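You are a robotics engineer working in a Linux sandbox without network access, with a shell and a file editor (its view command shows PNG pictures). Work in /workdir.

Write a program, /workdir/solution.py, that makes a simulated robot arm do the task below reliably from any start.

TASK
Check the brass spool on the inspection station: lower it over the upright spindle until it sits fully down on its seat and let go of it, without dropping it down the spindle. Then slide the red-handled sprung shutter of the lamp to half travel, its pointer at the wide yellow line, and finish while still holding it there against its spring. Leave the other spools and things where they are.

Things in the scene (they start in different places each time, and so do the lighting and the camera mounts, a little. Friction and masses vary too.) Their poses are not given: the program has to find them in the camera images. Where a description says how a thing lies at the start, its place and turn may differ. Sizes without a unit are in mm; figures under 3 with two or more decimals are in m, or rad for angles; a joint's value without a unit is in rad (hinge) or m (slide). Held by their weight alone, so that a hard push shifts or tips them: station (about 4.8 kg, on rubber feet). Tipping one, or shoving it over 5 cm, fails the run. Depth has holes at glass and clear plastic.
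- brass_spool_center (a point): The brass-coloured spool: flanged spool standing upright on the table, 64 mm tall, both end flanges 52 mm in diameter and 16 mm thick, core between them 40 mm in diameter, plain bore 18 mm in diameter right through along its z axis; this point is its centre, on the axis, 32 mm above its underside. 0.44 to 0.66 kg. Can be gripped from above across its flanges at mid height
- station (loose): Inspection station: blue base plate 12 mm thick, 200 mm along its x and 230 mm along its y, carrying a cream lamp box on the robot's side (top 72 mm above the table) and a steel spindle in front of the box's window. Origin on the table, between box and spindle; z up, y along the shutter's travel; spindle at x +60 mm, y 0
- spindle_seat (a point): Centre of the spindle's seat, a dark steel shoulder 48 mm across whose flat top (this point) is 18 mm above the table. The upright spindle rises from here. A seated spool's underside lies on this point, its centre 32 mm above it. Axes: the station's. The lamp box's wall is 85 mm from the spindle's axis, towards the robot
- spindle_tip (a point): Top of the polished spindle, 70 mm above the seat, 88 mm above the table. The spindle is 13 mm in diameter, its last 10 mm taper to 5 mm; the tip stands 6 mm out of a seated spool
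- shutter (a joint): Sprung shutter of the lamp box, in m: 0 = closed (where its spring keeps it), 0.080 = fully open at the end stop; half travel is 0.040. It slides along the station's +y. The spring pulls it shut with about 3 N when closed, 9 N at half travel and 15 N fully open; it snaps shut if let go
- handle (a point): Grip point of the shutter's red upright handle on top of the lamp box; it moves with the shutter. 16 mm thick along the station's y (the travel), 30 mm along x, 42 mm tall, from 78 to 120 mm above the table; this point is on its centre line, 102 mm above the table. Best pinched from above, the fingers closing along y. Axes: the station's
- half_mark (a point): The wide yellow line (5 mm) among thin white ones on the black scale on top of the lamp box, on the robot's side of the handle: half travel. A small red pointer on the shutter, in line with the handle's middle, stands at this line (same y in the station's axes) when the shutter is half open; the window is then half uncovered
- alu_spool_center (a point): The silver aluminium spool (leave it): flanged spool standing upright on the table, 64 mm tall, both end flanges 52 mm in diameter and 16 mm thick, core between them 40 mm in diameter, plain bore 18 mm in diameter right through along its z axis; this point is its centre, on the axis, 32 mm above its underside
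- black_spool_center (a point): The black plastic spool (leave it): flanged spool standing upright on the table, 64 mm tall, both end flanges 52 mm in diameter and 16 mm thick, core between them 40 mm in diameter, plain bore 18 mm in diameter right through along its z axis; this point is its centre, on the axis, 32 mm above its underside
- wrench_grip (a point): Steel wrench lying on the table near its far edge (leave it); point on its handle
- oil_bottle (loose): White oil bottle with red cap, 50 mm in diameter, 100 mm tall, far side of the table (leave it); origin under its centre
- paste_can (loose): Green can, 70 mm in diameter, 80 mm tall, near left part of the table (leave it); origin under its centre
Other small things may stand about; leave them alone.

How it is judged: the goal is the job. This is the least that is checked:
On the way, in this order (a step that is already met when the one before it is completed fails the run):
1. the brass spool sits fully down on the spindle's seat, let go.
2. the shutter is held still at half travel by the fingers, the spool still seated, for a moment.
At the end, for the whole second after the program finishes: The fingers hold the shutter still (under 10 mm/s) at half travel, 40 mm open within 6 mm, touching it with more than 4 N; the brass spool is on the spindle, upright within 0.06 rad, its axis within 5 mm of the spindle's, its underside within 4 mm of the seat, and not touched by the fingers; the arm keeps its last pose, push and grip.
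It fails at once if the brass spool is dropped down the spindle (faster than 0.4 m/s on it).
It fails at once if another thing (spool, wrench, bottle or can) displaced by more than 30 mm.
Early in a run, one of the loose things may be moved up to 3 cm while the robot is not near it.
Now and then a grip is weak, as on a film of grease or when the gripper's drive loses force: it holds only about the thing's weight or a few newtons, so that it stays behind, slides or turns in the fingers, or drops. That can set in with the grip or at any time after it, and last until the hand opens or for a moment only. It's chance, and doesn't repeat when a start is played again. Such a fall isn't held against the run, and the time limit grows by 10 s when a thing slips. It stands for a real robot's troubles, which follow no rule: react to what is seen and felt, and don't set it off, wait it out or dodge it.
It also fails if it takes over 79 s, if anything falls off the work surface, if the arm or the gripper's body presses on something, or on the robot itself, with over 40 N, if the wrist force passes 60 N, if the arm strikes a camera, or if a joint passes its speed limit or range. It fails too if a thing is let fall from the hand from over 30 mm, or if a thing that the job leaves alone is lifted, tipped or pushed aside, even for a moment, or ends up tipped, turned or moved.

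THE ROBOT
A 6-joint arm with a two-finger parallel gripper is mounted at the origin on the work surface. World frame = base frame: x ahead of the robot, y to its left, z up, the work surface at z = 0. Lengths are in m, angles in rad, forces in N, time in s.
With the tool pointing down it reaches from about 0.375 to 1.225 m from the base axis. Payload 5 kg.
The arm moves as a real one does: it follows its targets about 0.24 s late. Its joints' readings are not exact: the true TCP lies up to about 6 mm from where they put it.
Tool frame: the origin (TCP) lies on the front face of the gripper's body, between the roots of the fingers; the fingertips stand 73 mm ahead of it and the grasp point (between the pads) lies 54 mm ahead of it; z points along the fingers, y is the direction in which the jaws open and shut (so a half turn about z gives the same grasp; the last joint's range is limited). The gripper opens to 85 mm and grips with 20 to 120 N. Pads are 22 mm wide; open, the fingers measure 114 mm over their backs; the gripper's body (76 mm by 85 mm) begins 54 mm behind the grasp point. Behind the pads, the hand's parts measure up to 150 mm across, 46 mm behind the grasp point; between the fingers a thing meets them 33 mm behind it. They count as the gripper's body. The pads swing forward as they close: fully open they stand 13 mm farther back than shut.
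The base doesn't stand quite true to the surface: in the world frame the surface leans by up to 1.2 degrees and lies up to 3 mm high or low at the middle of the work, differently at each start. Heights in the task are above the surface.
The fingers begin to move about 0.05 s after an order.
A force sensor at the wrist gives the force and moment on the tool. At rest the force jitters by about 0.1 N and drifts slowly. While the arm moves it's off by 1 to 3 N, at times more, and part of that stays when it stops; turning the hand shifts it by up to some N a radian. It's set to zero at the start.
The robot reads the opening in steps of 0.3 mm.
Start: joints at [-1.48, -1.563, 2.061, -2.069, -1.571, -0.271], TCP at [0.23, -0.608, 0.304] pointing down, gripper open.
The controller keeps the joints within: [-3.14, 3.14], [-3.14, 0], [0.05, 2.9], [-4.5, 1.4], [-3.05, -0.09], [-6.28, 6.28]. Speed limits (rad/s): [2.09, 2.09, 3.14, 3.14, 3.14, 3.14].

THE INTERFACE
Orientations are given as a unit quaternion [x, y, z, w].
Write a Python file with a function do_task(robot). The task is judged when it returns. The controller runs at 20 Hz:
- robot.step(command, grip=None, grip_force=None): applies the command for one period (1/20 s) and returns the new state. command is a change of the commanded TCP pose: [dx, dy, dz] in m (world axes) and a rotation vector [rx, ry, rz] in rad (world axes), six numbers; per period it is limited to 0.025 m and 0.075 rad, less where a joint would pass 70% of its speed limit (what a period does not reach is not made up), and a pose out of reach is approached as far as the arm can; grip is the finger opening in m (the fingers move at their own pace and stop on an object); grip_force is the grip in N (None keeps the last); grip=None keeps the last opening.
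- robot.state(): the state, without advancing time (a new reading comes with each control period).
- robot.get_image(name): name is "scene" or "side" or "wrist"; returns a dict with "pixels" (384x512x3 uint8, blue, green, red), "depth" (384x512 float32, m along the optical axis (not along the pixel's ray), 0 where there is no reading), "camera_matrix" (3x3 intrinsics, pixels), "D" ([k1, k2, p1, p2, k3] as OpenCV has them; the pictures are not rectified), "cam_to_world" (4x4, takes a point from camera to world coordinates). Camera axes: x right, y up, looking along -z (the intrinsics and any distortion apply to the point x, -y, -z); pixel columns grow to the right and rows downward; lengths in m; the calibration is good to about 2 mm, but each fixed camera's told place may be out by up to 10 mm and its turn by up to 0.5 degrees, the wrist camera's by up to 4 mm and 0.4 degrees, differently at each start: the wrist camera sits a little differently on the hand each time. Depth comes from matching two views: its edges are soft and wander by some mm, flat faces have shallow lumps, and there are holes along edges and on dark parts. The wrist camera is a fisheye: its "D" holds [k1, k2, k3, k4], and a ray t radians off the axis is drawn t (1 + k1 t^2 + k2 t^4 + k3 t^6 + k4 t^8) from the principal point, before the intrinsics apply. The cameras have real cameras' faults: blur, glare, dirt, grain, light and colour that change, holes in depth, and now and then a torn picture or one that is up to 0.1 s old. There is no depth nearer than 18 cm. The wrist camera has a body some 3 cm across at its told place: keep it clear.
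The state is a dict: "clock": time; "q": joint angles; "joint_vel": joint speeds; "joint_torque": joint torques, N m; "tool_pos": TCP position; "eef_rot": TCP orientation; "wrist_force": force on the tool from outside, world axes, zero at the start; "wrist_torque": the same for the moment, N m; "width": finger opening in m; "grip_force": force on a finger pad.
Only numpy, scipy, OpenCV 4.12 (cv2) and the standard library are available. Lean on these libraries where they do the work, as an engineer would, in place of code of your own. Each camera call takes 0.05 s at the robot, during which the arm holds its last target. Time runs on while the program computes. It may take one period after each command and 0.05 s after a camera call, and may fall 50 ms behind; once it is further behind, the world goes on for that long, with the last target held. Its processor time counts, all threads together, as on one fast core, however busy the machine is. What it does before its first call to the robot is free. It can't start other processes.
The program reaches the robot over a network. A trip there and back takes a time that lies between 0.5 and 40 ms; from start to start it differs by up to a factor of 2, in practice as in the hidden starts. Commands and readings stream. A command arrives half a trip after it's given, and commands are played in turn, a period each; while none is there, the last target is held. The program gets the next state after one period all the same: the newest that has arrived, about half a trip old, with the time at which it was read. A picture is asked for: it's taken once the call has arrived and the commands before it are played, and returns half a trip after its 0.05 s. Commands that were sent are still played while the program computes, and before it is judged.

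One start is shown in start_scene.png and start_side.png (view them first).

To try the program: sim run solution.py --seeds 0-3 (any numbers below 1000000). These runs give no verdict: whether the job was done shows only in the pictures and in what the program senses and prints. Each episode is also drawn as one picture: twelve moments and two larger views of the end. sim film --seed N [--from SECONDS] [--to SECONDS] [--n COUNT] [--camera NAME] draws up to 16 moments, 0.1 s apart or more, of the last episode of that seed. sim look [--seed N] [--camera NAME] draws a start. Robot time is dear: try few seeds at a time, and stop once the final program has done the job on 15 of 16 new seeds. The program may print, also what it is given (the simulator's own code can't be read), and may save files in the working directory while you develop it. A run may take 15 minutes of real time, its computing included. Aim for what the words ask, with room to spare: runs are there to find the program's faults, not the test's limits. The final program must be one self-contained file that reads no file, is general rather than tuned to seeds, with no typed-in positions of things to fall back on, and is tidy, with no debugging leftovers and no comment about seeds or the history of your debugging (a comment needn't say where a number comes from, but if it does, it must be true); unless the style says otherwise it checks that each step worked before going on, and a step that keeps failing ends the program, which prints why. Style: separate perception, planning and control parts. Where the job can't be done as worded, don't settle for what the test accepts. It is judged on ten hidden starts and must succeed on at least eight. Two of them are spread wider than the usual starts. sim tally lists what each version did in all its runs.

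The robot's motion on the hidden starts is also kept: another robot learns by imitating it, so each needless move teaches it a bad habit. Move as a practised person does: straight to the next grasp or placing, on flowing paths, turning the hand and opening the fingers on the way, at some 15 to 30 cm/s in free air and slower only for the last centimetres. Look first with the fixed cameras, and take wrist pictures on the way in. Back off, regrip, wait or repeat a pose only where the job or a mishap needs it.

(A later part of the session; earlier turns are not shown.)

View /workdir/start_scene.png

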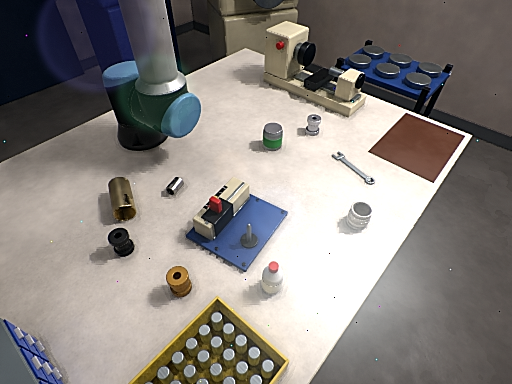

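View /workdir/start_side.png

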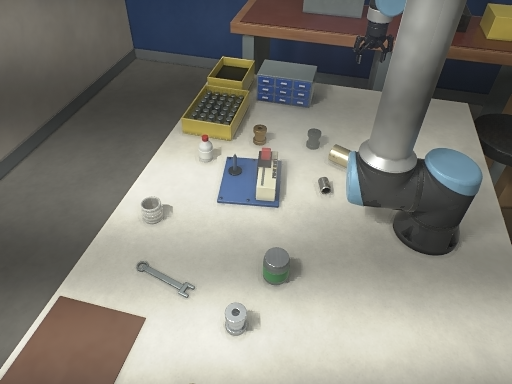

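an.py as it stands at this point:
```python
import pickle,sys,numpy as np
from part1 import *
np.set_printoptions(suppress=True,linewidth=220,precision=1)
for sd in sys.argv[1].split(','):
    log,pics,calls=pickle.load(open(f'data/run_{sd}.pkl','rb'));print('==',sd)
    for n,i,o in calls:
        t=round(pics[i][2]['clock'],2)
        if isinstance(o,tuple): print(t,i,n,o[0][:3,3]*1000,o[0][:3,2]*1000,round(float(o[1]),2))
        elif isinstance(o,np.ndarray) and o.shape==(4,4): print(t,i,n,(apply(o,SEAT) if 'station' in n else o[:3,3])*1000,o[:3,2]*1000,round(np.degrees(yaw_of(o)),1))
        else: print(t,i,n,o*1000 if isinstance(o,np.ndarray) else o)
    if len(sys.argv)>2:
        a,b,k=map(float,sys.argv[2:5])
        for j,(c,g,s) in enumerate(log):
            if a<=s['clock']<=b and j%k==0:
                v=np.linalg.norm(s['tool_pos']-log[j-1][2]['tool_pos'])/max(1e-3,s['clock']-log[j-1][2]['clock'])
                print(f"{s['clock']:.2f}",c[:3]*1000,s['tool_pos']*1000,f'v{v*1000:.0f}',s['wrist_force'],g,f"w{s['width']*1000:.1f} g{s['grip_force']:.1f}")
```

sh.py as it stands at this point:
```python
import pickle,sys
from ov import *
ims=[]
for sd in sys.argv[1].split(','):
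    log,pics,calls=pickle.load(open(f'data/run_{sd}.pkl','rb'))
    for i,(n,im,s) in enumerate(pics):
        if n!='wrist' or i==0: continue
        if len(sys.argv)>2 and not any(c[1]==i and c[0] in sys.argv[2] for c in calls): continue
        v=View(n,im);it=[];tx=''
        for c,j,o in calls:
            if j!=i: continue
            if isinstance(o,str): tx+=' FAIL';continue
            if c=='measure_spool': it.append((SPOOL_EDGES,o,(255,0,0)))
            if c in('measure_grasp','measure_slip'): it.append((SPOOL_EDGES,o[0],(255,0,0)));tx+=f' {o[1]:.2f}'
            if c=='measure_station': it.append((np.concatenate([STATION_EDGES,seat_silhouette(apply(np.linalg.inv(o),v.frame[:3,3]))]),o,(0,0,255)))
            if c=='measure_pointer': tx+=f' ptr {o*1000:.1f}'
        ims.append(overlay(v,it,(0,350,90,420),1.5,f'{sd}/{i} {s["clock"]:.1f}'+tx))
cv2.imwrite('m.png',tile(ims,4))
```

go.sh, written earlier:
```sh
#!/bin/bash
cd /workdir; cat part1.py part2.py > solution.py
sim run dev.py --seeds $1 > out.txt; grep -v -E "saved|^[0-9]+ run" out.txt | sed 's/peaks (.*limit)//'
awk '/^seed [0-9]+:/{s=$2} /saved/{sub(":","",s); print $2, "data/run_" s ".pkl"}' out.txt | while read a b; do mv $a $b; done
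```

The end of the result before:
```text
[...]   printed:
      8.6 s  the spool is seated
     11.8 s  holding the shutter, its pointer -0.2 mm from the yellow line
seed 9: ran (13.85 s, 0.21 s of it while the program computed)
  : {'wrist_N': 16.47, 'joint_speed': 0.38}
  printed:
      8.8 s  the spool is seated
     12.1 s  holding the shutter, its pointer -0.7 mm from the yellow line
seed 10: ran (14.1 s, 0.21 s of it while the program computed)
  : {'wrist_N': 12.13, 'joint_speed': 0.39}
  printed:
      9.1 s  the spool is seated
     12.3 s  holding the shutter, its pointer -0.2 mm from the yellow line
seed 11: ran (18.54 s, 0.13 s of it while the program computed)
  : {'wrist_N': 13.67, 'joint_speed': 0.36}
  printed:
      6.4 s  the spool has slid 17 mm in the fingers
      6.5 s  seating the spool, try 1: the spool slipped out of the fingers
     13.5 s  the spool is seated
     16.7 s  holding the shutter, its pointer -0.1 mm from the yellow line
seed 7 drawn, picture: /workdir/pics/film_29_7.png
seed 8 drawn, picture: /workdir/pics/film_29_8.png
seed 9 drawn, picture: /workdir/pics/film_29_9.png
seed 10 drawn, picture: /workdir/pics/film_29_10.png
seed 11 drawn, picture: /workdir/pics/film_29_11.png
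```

```bash
cd /workdir; python3 an.py 11 5.6 9 1; python3 sh.py 5,7,8,9,10,11 "measure_station"; cp m.png m2.png;  python3 sh.py 5,7,8,9,10,11 "measure_grasp"
```

View /workdir/m2.png

View /workdir/m.png

```text
== 11
0.16 2 spot_station [697.7 -88.9  17.9] [  -6.4    5.6 1000. ] -15.5
0.16 2 spot_spool [405.8 415.   63. ]
0.16 2 choose_grasp_yaw 3.394721742272396
4.4 3 measure_spool [413.1 404.7  25.2] [ -5.9  -9.4 999.9] -164.4
4.6 4 measure_spool [412.8 404.7  25. ] [ -5.9  -9.4 999.9] 174.1
4.6 4 choose_grasp_yaw -2.8885253036134277
5.95 5 measure_grasp [413.4 405.6  25. ] [ -5.9  -9.4 999.9] 0.64
6.41 6 measure_slip [413.1 405.3  24.1] [-22.9 -13.3 999.6] 0.61
6.41 6 choose_grasp_yaw 3.394721742272396
7.01 7 measure_spool [411.6 409.8  25. ] [ -5.8  -9.6 999.9] -177.0
7.22 8 measure_spool [411.5 410.2  25. ] [ -6.   -9.6 999.9] -176.9
7.22 8 choose_grasp_yaw -2.888527309401179
8.57 9 measure_grasp [411.8 410.8  25. ] [ -6.   -9.6 999.9] 0.62
9.03 10 measure_slip [411.  410.2  39.9] [  -3.8   -8.4 1000. ] 0.6
11.32 11 measure_slip [680.2 -58.4 170.4] [  -5.8    4.5 1000. ] 0.6
11.32 11 measure_station [701.9 -86.4  16.5] [-16.6  -6.7 999.8] -16.0
11.53 12 measure_slip [692.8 -81.6 170.5] [  -5.9    5.1 1000. ] 0.58
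11.53 12 measure_station [700.  -86.4  16.9] [-17.7  -6.3 999.8] -16.9
13.53 13 measure_grasp [699.5 -86.6  49.5] [-17.   -6.5 999.8] 0.72
15.18 14 measure_pointer -0.03869004425608114
16.34 15 measure_pointer -0.00012981697800389796
5.60 [0. 0. 0.] [412.4 404.   94.8] v32 [-0.4 -0.  -0.2] 0.0 w78.0 g0.0
5.65 [0. 0. 0.] [412.4 404.1  93.8] v20 [-0.1  0.2 -0.5] 0.0 w72.3 g0.0
5.70 [0. 0. 0.] [412.4 404.   93.2] v13 [-0.4 -0.4  0. ] 0.0 w65.3 g0.0
5.75 [0. 0. 0.] [412.4 404.   92.7] v10 [-0.1 -0.1  0.2] 0.0 w58.0 g0.0
5.80 [0. 0. 0.] [412.5 404.1  92.5] v4 [-3.5 -2.3 14.9] 0.0 w51.8 g18.9
5.85 [0. 0. 0.] [412.7 404.2  92.6] v5 [-2.6 -1.2 11.5] 0.0 w51.8 g19.0
5.90 [0. 0. 0.] [412.8 404.2  92.6] v2 [-2.8 -1.5 13. ] 0.0 w51.8 g19.0
6.00 [-0.  -0.   0.3] [412.7 404.3  92.5] v1 [-0.  -0.1  0.9] 0.0 w51.5 g20.6
6.05 [-0.  -0.   1.9] [412.6 404.1  92.2] v8 [0.1 0.3 3.9] 0.0 w50.2 g27.1
6.10 [-0.  -0.   4.7] [412.5 404.1  92.2] v1 [ 0.6  0.5 -1.4] 0.0 w50.2 g26.7
6.15 [-0.  -0.1  7.8] [412.3 404.   92.5] v8 [ 0.3  0.1 -4.6] 0.0 w50.2 g26.3
6.20 [-0.1 -0.1 10.1] [412.1 403.9  93.8] v26 [-0.2  0.1 -5.2] 0.0 w50.2 g25.5
6.25 [-0.1 -0.1 11. ] [412.  403.8  96.5] v55 [ 0.1  0.  -5.7] 0.0 w50.2 g23.7
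6.30 [-0.1 -0.1 11. ] [412.  403.7 101.1] v93 [-0.1  0.1 -5.3] 0.0 w50.2 g21.5
6.35 [ 0.1 -0.3 11. ] [412.  403.8 107.5] v127 [-0.4 -0.7 -5.2] 0.0 w50.2 g21.5
6.46 [0. 0. 0.] [412.3 403.8 125.2] v163 [-1.  -0.4 -4.1] 0.0 w49.7 g21.3
6.51 [0. 0. 0.] [412.5 403.7 132.5] v147 [-0.5  1.   0.6] 0.0 w45.1 g0.0
6.56 [-0.   0.   0.3] [412.7 403.8 138.2] v113 [-0.   0.2  1.2] 0.078 w37.3 g0.0
6.61 [-0.  0.  2.] [412.6 403.7 142.1] v79 [-0.4  0.4  0.9] 0.078 w43.3 g0.0
6.66 [-0.   0.   4.8] [412.5 403.6 144.8] v54 [-0.4  0.3  0.3] 0.078 w50.5 g0.0
6.71 [-0.   0.1  7.8] [412.4 403.5 147. ] v45 [ 0.4  0.3 -0.9] 0.078 w57.8 g0.0
6.76 [-0.   0.1 10. ] [412.2 403.4 149.6] v51 [-0.   0.7 -0.7] 0.078 w65.0 g0.0
6.81 [-0.1  0.1 10.5] [412.1 403.4 153.2] v72 [ 0.2  1.  -1.3] 0.078 w72.0 g0.0
6.86 [-0.   0.1  9.3] [412.1 403.4 158.3] v103 [-0.   0.4 -0.8] 0.078 w77.4 g0.0
6.91 [-0.   0.   6.8] [412.1 403.5 164.9] v130 [ 0.9 -0.7  0. ] 0.078 w78.0 g0.0
6.96 [-0.   0.   3.7] [412.3 403.5 172.4] v150 [ 1.1 -0.2 -0.1] 0.078 w78.0 g0.0
7.06 [-0.   0.1  0.8] [412.4 403.8 187.2] v148 [-0.3  0.2  0.8] 0.078 w78.0 g0.0
7.11 [-0.2  0.6 -2.7] [412.4 403.9 192.8] v112 [-0.5 -0.   1. ] 0.078 w78.0 g0.0
7.16 [-0.3  1.2 -5.5] [412.3 403.9 196.9] v82 [-0.7  0.2  1.1] 0.078 w78.0 g0.0
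7.27 [-0.4  1.4 -6.6] [412.1 404.5 199.9] v28 [0.1 0.4 0.3] 0.078 w78.0 g0.0
7.32 [-0.3  1.1 -6.8] [411.9 404.8 199.3] v14 [-0.4 -0.3  0.7] 0.078 w78.0 g0.0
7.37 [-0.1  0.6 -7. ] [411.7 405.4 197.6] v36 [-0.   0.3  0.2] 0.078 w78.0 g0.0
7.42 [ 0.   0.1 -8. ] [411.6 406.1 194.5] v63 [-0.4 -0.1  0.5] 0.078 w78.0 g0.0
7.47 [ 0.1  0.1 -9. ] [411.4 406.8 190.3] v86 [-0.4  0.2  0.6] 0.078 w78.0 g0.0
7.52 [ 0.1  0.1 -9. ] [411.3 407.4 184.9] v107 [-1.   0.4  0.7] 0.078 w78.0 g0.0
7.57 [ 0.1  0.1 -9. ] [411.3 408.  178.6] v127 [-0.6  0.3  0.6] 0.078 w78.0 g0.0
7.62 [ 0.1  0.1 -9. ] [411.2 408.4 171.4] v144 [-0.7  0.5  0.3] 0.078 w78.0 g0.0
7.67 [ 0.1  0.1 -9. ] [411.2 408.7 163.7] v155 [-0.2  0.9  0.6] 0.078 w78.0 g0.0
7.72 [ 0.1  0.1 -9. ] [411.3 408.9 155.5] v164 [-0.1  0.7  0.6] 0.078 w78.0 g0.0
7.77 [ 0.1  0.1 -8.9] [411.3 409.1 147. ] v169 [-0.1 -0.6  0.8] 0.078 w78.0 g0.0
7.82 [ 0.   0.1 -7.5] [411.4 409.2 138.4] v173 [-0.1  0.2  1. ] 0.078 w78.0 g0.0
7.87 [ 0.   0.  -4.8] [411.4 409.4 129.7] v174 [-0.5 -0.6  0.1] 0.078 w78.0 g0.0
7.92 [ 0.   0.  -1.9] [411.4 409.4 121.1] v171 [-0.8  0.  -1.3] 0.078 w78.0 g0.0
7.97 [ 0.   0.  -0.2] [411.4 409.5 113.5] v153 [-0.2  1.1 -0.3] 0.078 w78.0 g0.0
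8.02 [0. 0. 0.] [411.4 409.5 107.1] v128 [-0.5  0.3 -0.9] 0.078 w78.0 g0.0
8.07 [0. 0. 0.] [411.2 409.5 102.2] v97 [-0.5 -0.4 -0.6] 0.078 w78.0 g0.0
8.12 [0. 0. 0.] [411.1 409.5  98.9] v68 [-0.2 -0.  -0.3] 0.078 w78.0 g0.0
8.17 [0. 0. 0.] [411.1 409.5  96.5] v47 [ 0.2  0.1 -0.3] 0.078 w78.0 g0.0
8.22 [0. 0. 0.] [411.1 409.5  94.9] v32 [-0.2  0.1  0.1] 0.0 w78.0 g0.0
8.27 [0. 0. 0.] [411.1 409.5  93.9] v21 [-0.2  0.  -0.2] 0.0 w72.3 g0.0
8.32 [0. 0. 0.] [411.1 409.5  93.2] v13 [-0.1 -0.1  0.2] 0.0 w65.3 g0.0
8.37 [0. 0. 0.] [411.1 409.5  92.8] v9 [-0.1 -0.2  0.2] 0.0 w58.0 g0.0
8.42 [0. 0. 0.] [411.2 409.5  92.5] v5 [ 0.5 -0.1  2.6] 0.0 w50.5 g4.8
8.47 [0. 0. 0.] [411.3 409.6  92.5] v4 [-2.1 -0.8  8.7] 0.0 w50.2 g23.9
8.52 [0. 0. 0.] [411.4 409.7  92.6] v2 [-2.9 -1.5 10.9] 0.0 w50.2 g24.1
8.62 [-0.  -0.   0.3] [411.5 409.7  92.5] v1 [-3.  -1.5 12.4] 0.0 w50.2 g24.2
8.67 [-0.  -0.   1.9] [411.5 409.7  92.5] v1 [-3.2 -1.5 11.9] 0.0 w50.2 g24.2
8.72 [-0.  -0.   4.7] [411.5 409.7  92.6] v1 [0.4 1.2 3.9] 0.0 w50.2 g23.6
8.77 [-0.  -0.1  7.8] [411.2 409.6  92.8] v8 [-0.1  0.1 -6.1] 0.0 w50.2 g22.9
8.82 [-0.1 -0.1 10.1] [410.8 409.4  93.9] v23 [-0.4 -0.1 -6.5] 0.0 w50.2 g22.9
8.87 [-0.1 -0.1 11. ] [410.7 409.2  96.6] v54 [ 0.3 -0.1 -6.4] 0.0 w50.2 g22.9
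8.92 [ 0.1 -0.3 11. ] [410.7 409.2 101.1] v92 [-0.3 -0.6 -6.3] 0.0 w50.2 g22.9
8.97 [ 0.7 -1.5 11. ] [410.7 409.1 107.5] v127 [-0.4  0.  -6.9] 0.0 w50.2 g22.9
```

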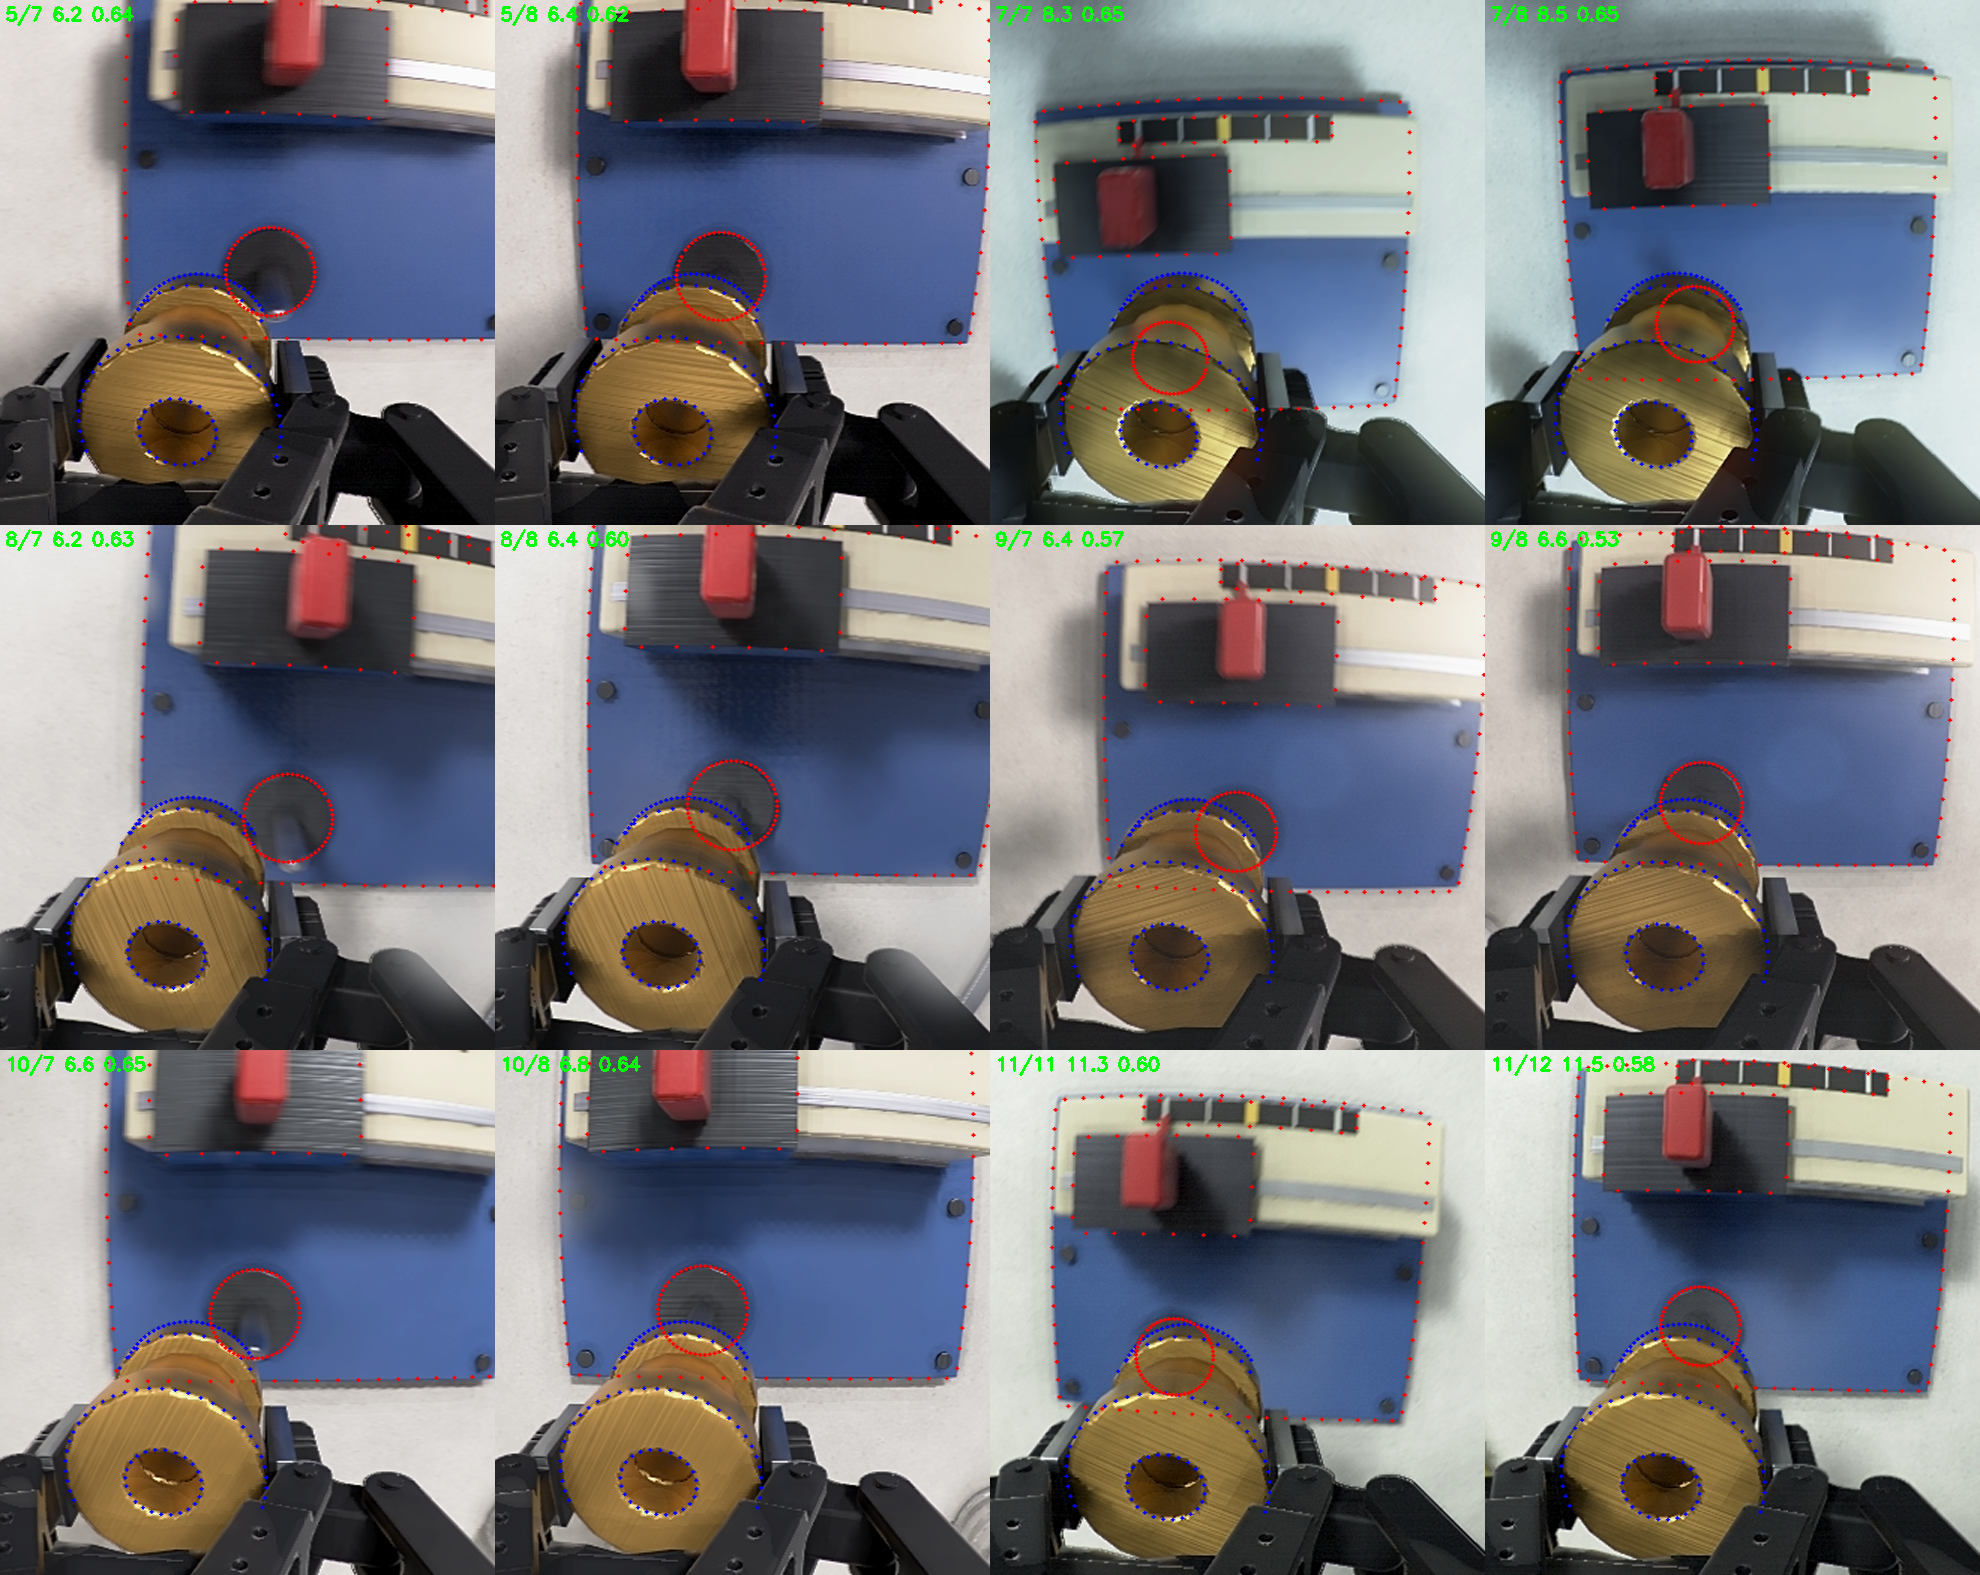

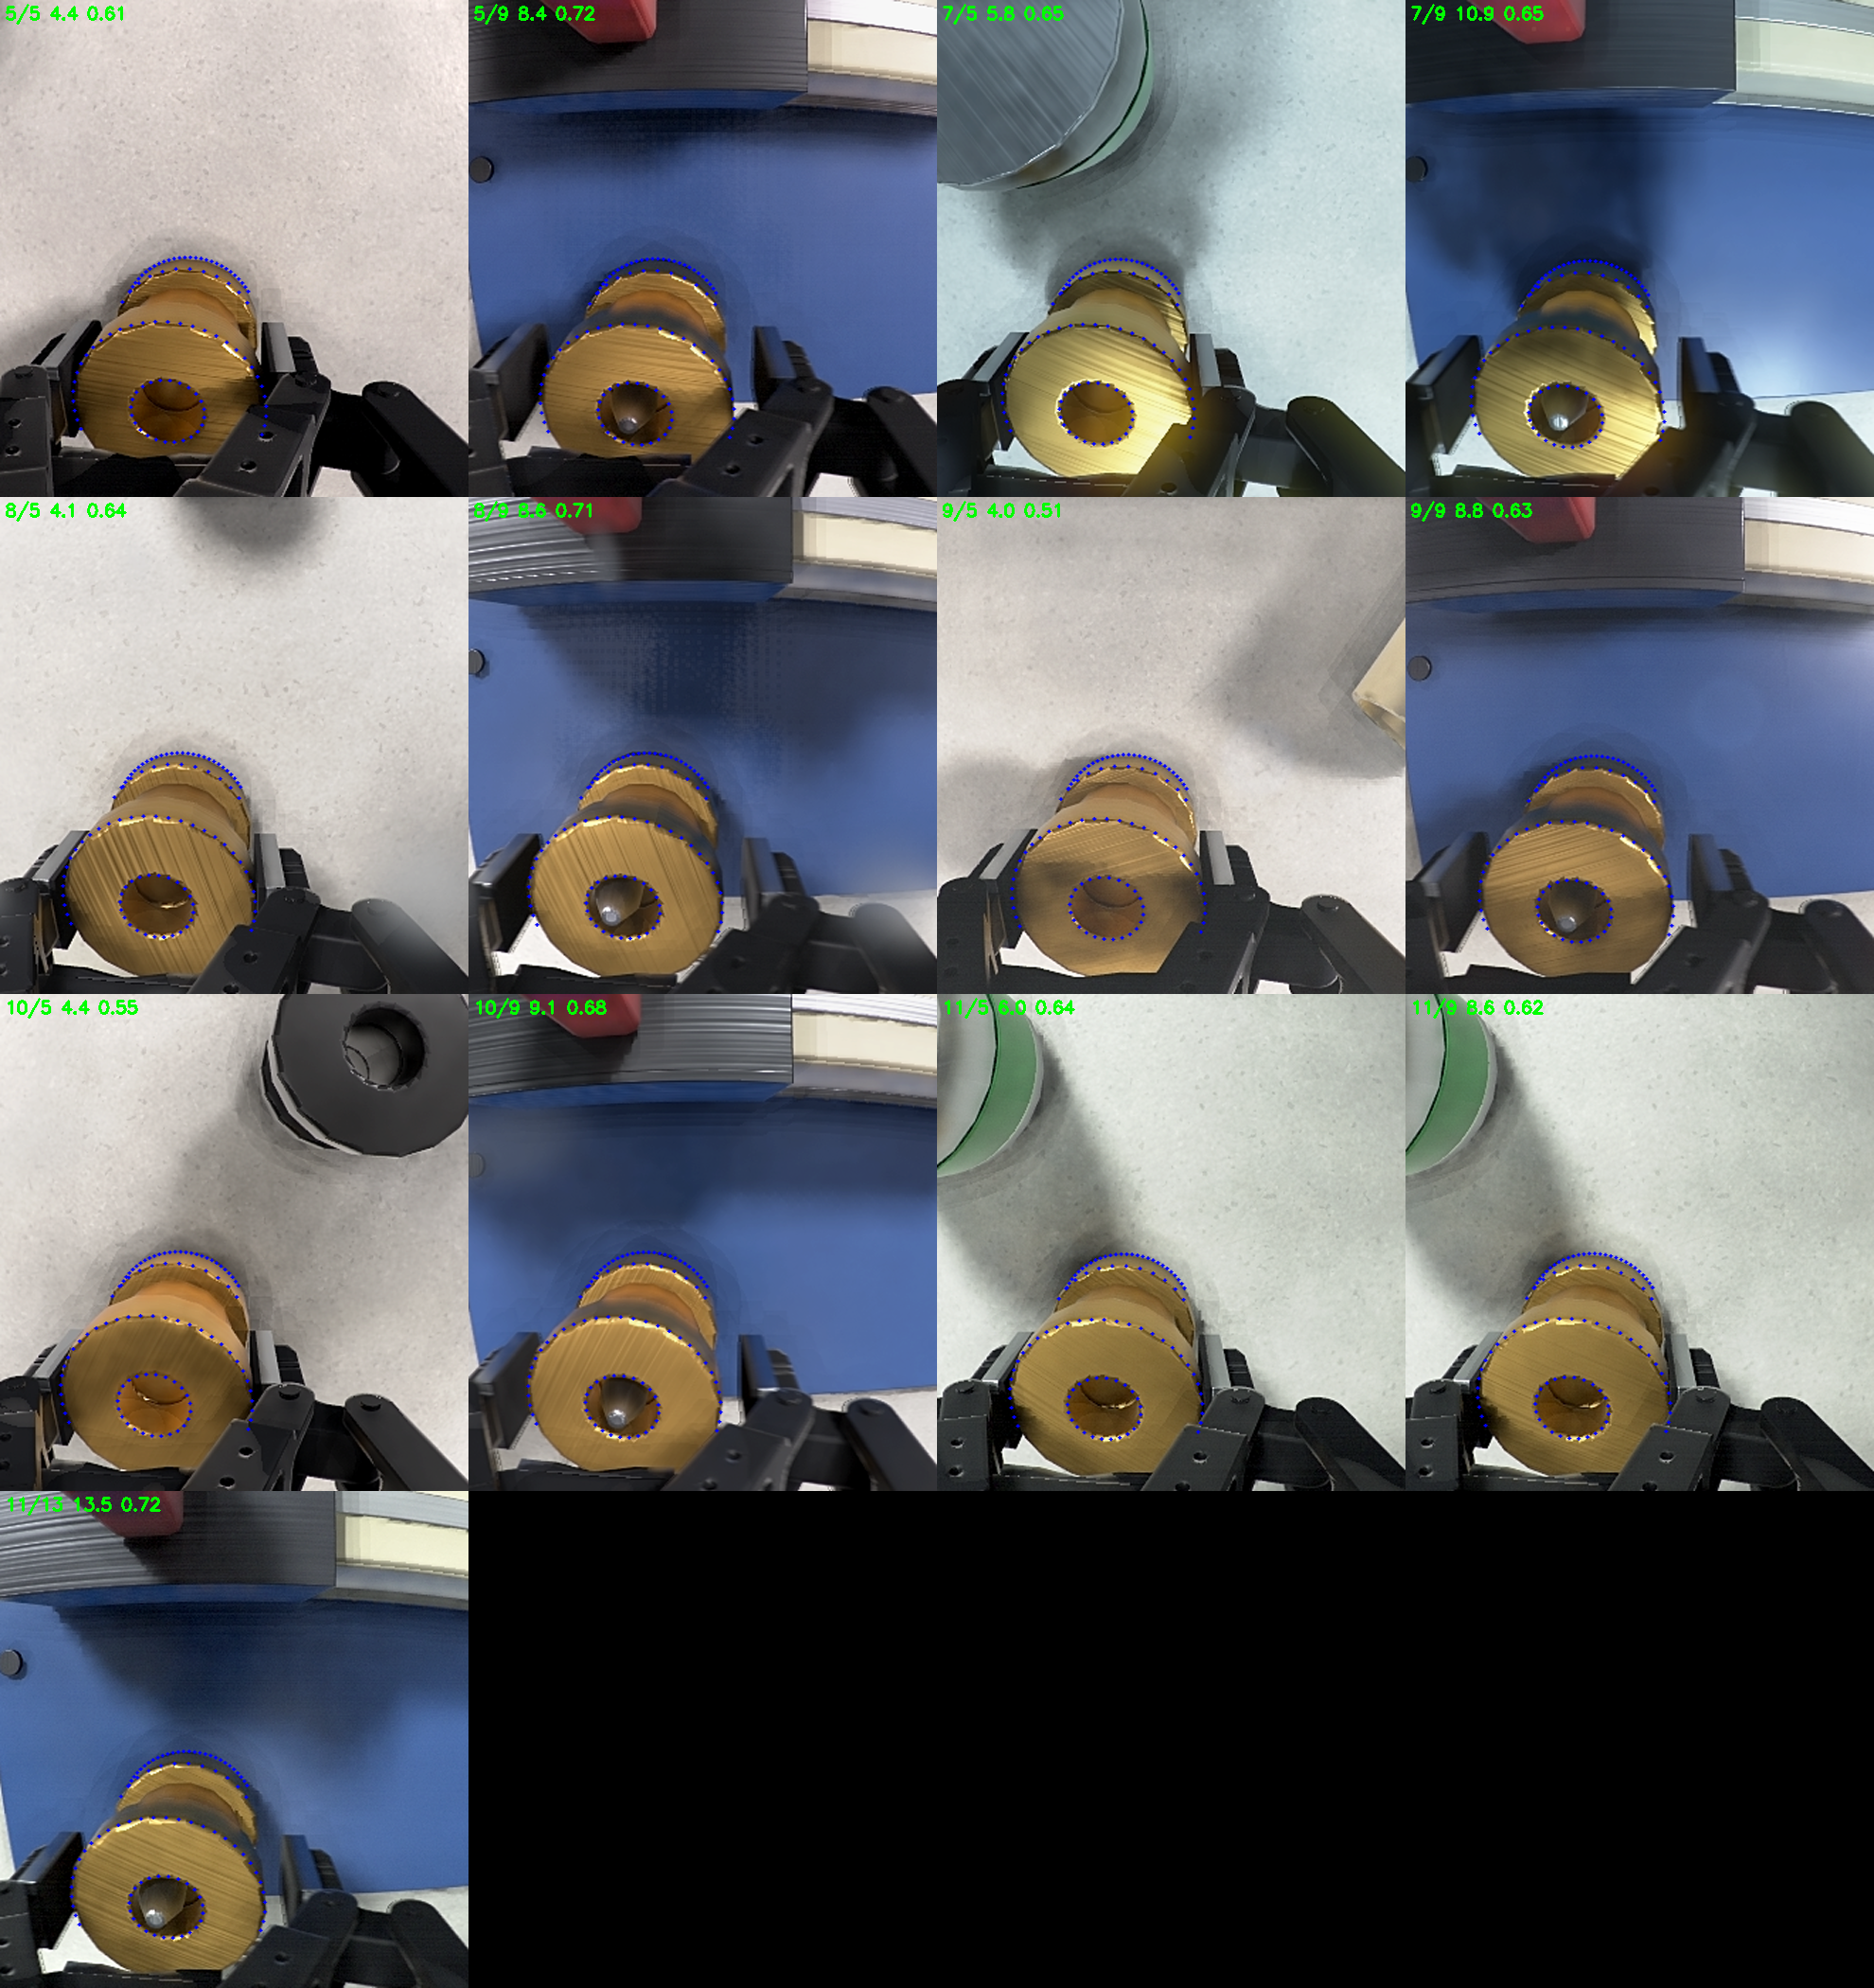

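```bash
cd /workdir; cat > inject.py <<'E'
st={'n':0,'t':None}
def hook(r,g,f):
    if not r.log: return g,f
    s=r.log[-1][2]
    if st['t'] is None and 0.047<s['width']<0.054 and s['grip_force']>10 and s['tool_pos'][2]>0.185: st['t']=s['clock']
    if st['t'] is not None and s['clock']-st['t']<0.18: return 0.056,f
    return g,f
r.hook=hook
E
./go.sh 1-1; ./go.sh 3-3
```

```text
seed 1: ran (29.77 s, 0.3 s of it while the program computed)
  : {'wrist_N': 11.76, 'joint_speed': 0.41}
  printed:
      4.4 s  the spool has slid 10 mm in the fingers
      4.5 s  seating the spool, try 1: the spool slipped out of the fingers
      7.9 s  seating the spool, try 2: the spool slipped out of the fingers
     10.3 s  the spool lies on its side
     21.6 s  the spool has slid 3 mm in the fingers
     24.7 s  the spool is seated
     28.0 s  holding the shutter, its pointer -0.2 mm from the yellow line
seed 1 drawn, picture: /workdir/pics/film_30_1.png
seed 3: ran (19.84 s, 0.17 s of it while the program computed)
  : {'wrist_N': 14.03, 'joint_speed': 0.38}
  printed:
      7.0 s  seating the spool, try 1: the spool slipped out of the fingers
     14.8 s  the spool is seated
     18.0 s  holding the shutter, its pointer -0.0 mm from the yellow line
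seed 3 drawn, picture: /workdir/pics/film_31_3.png
```

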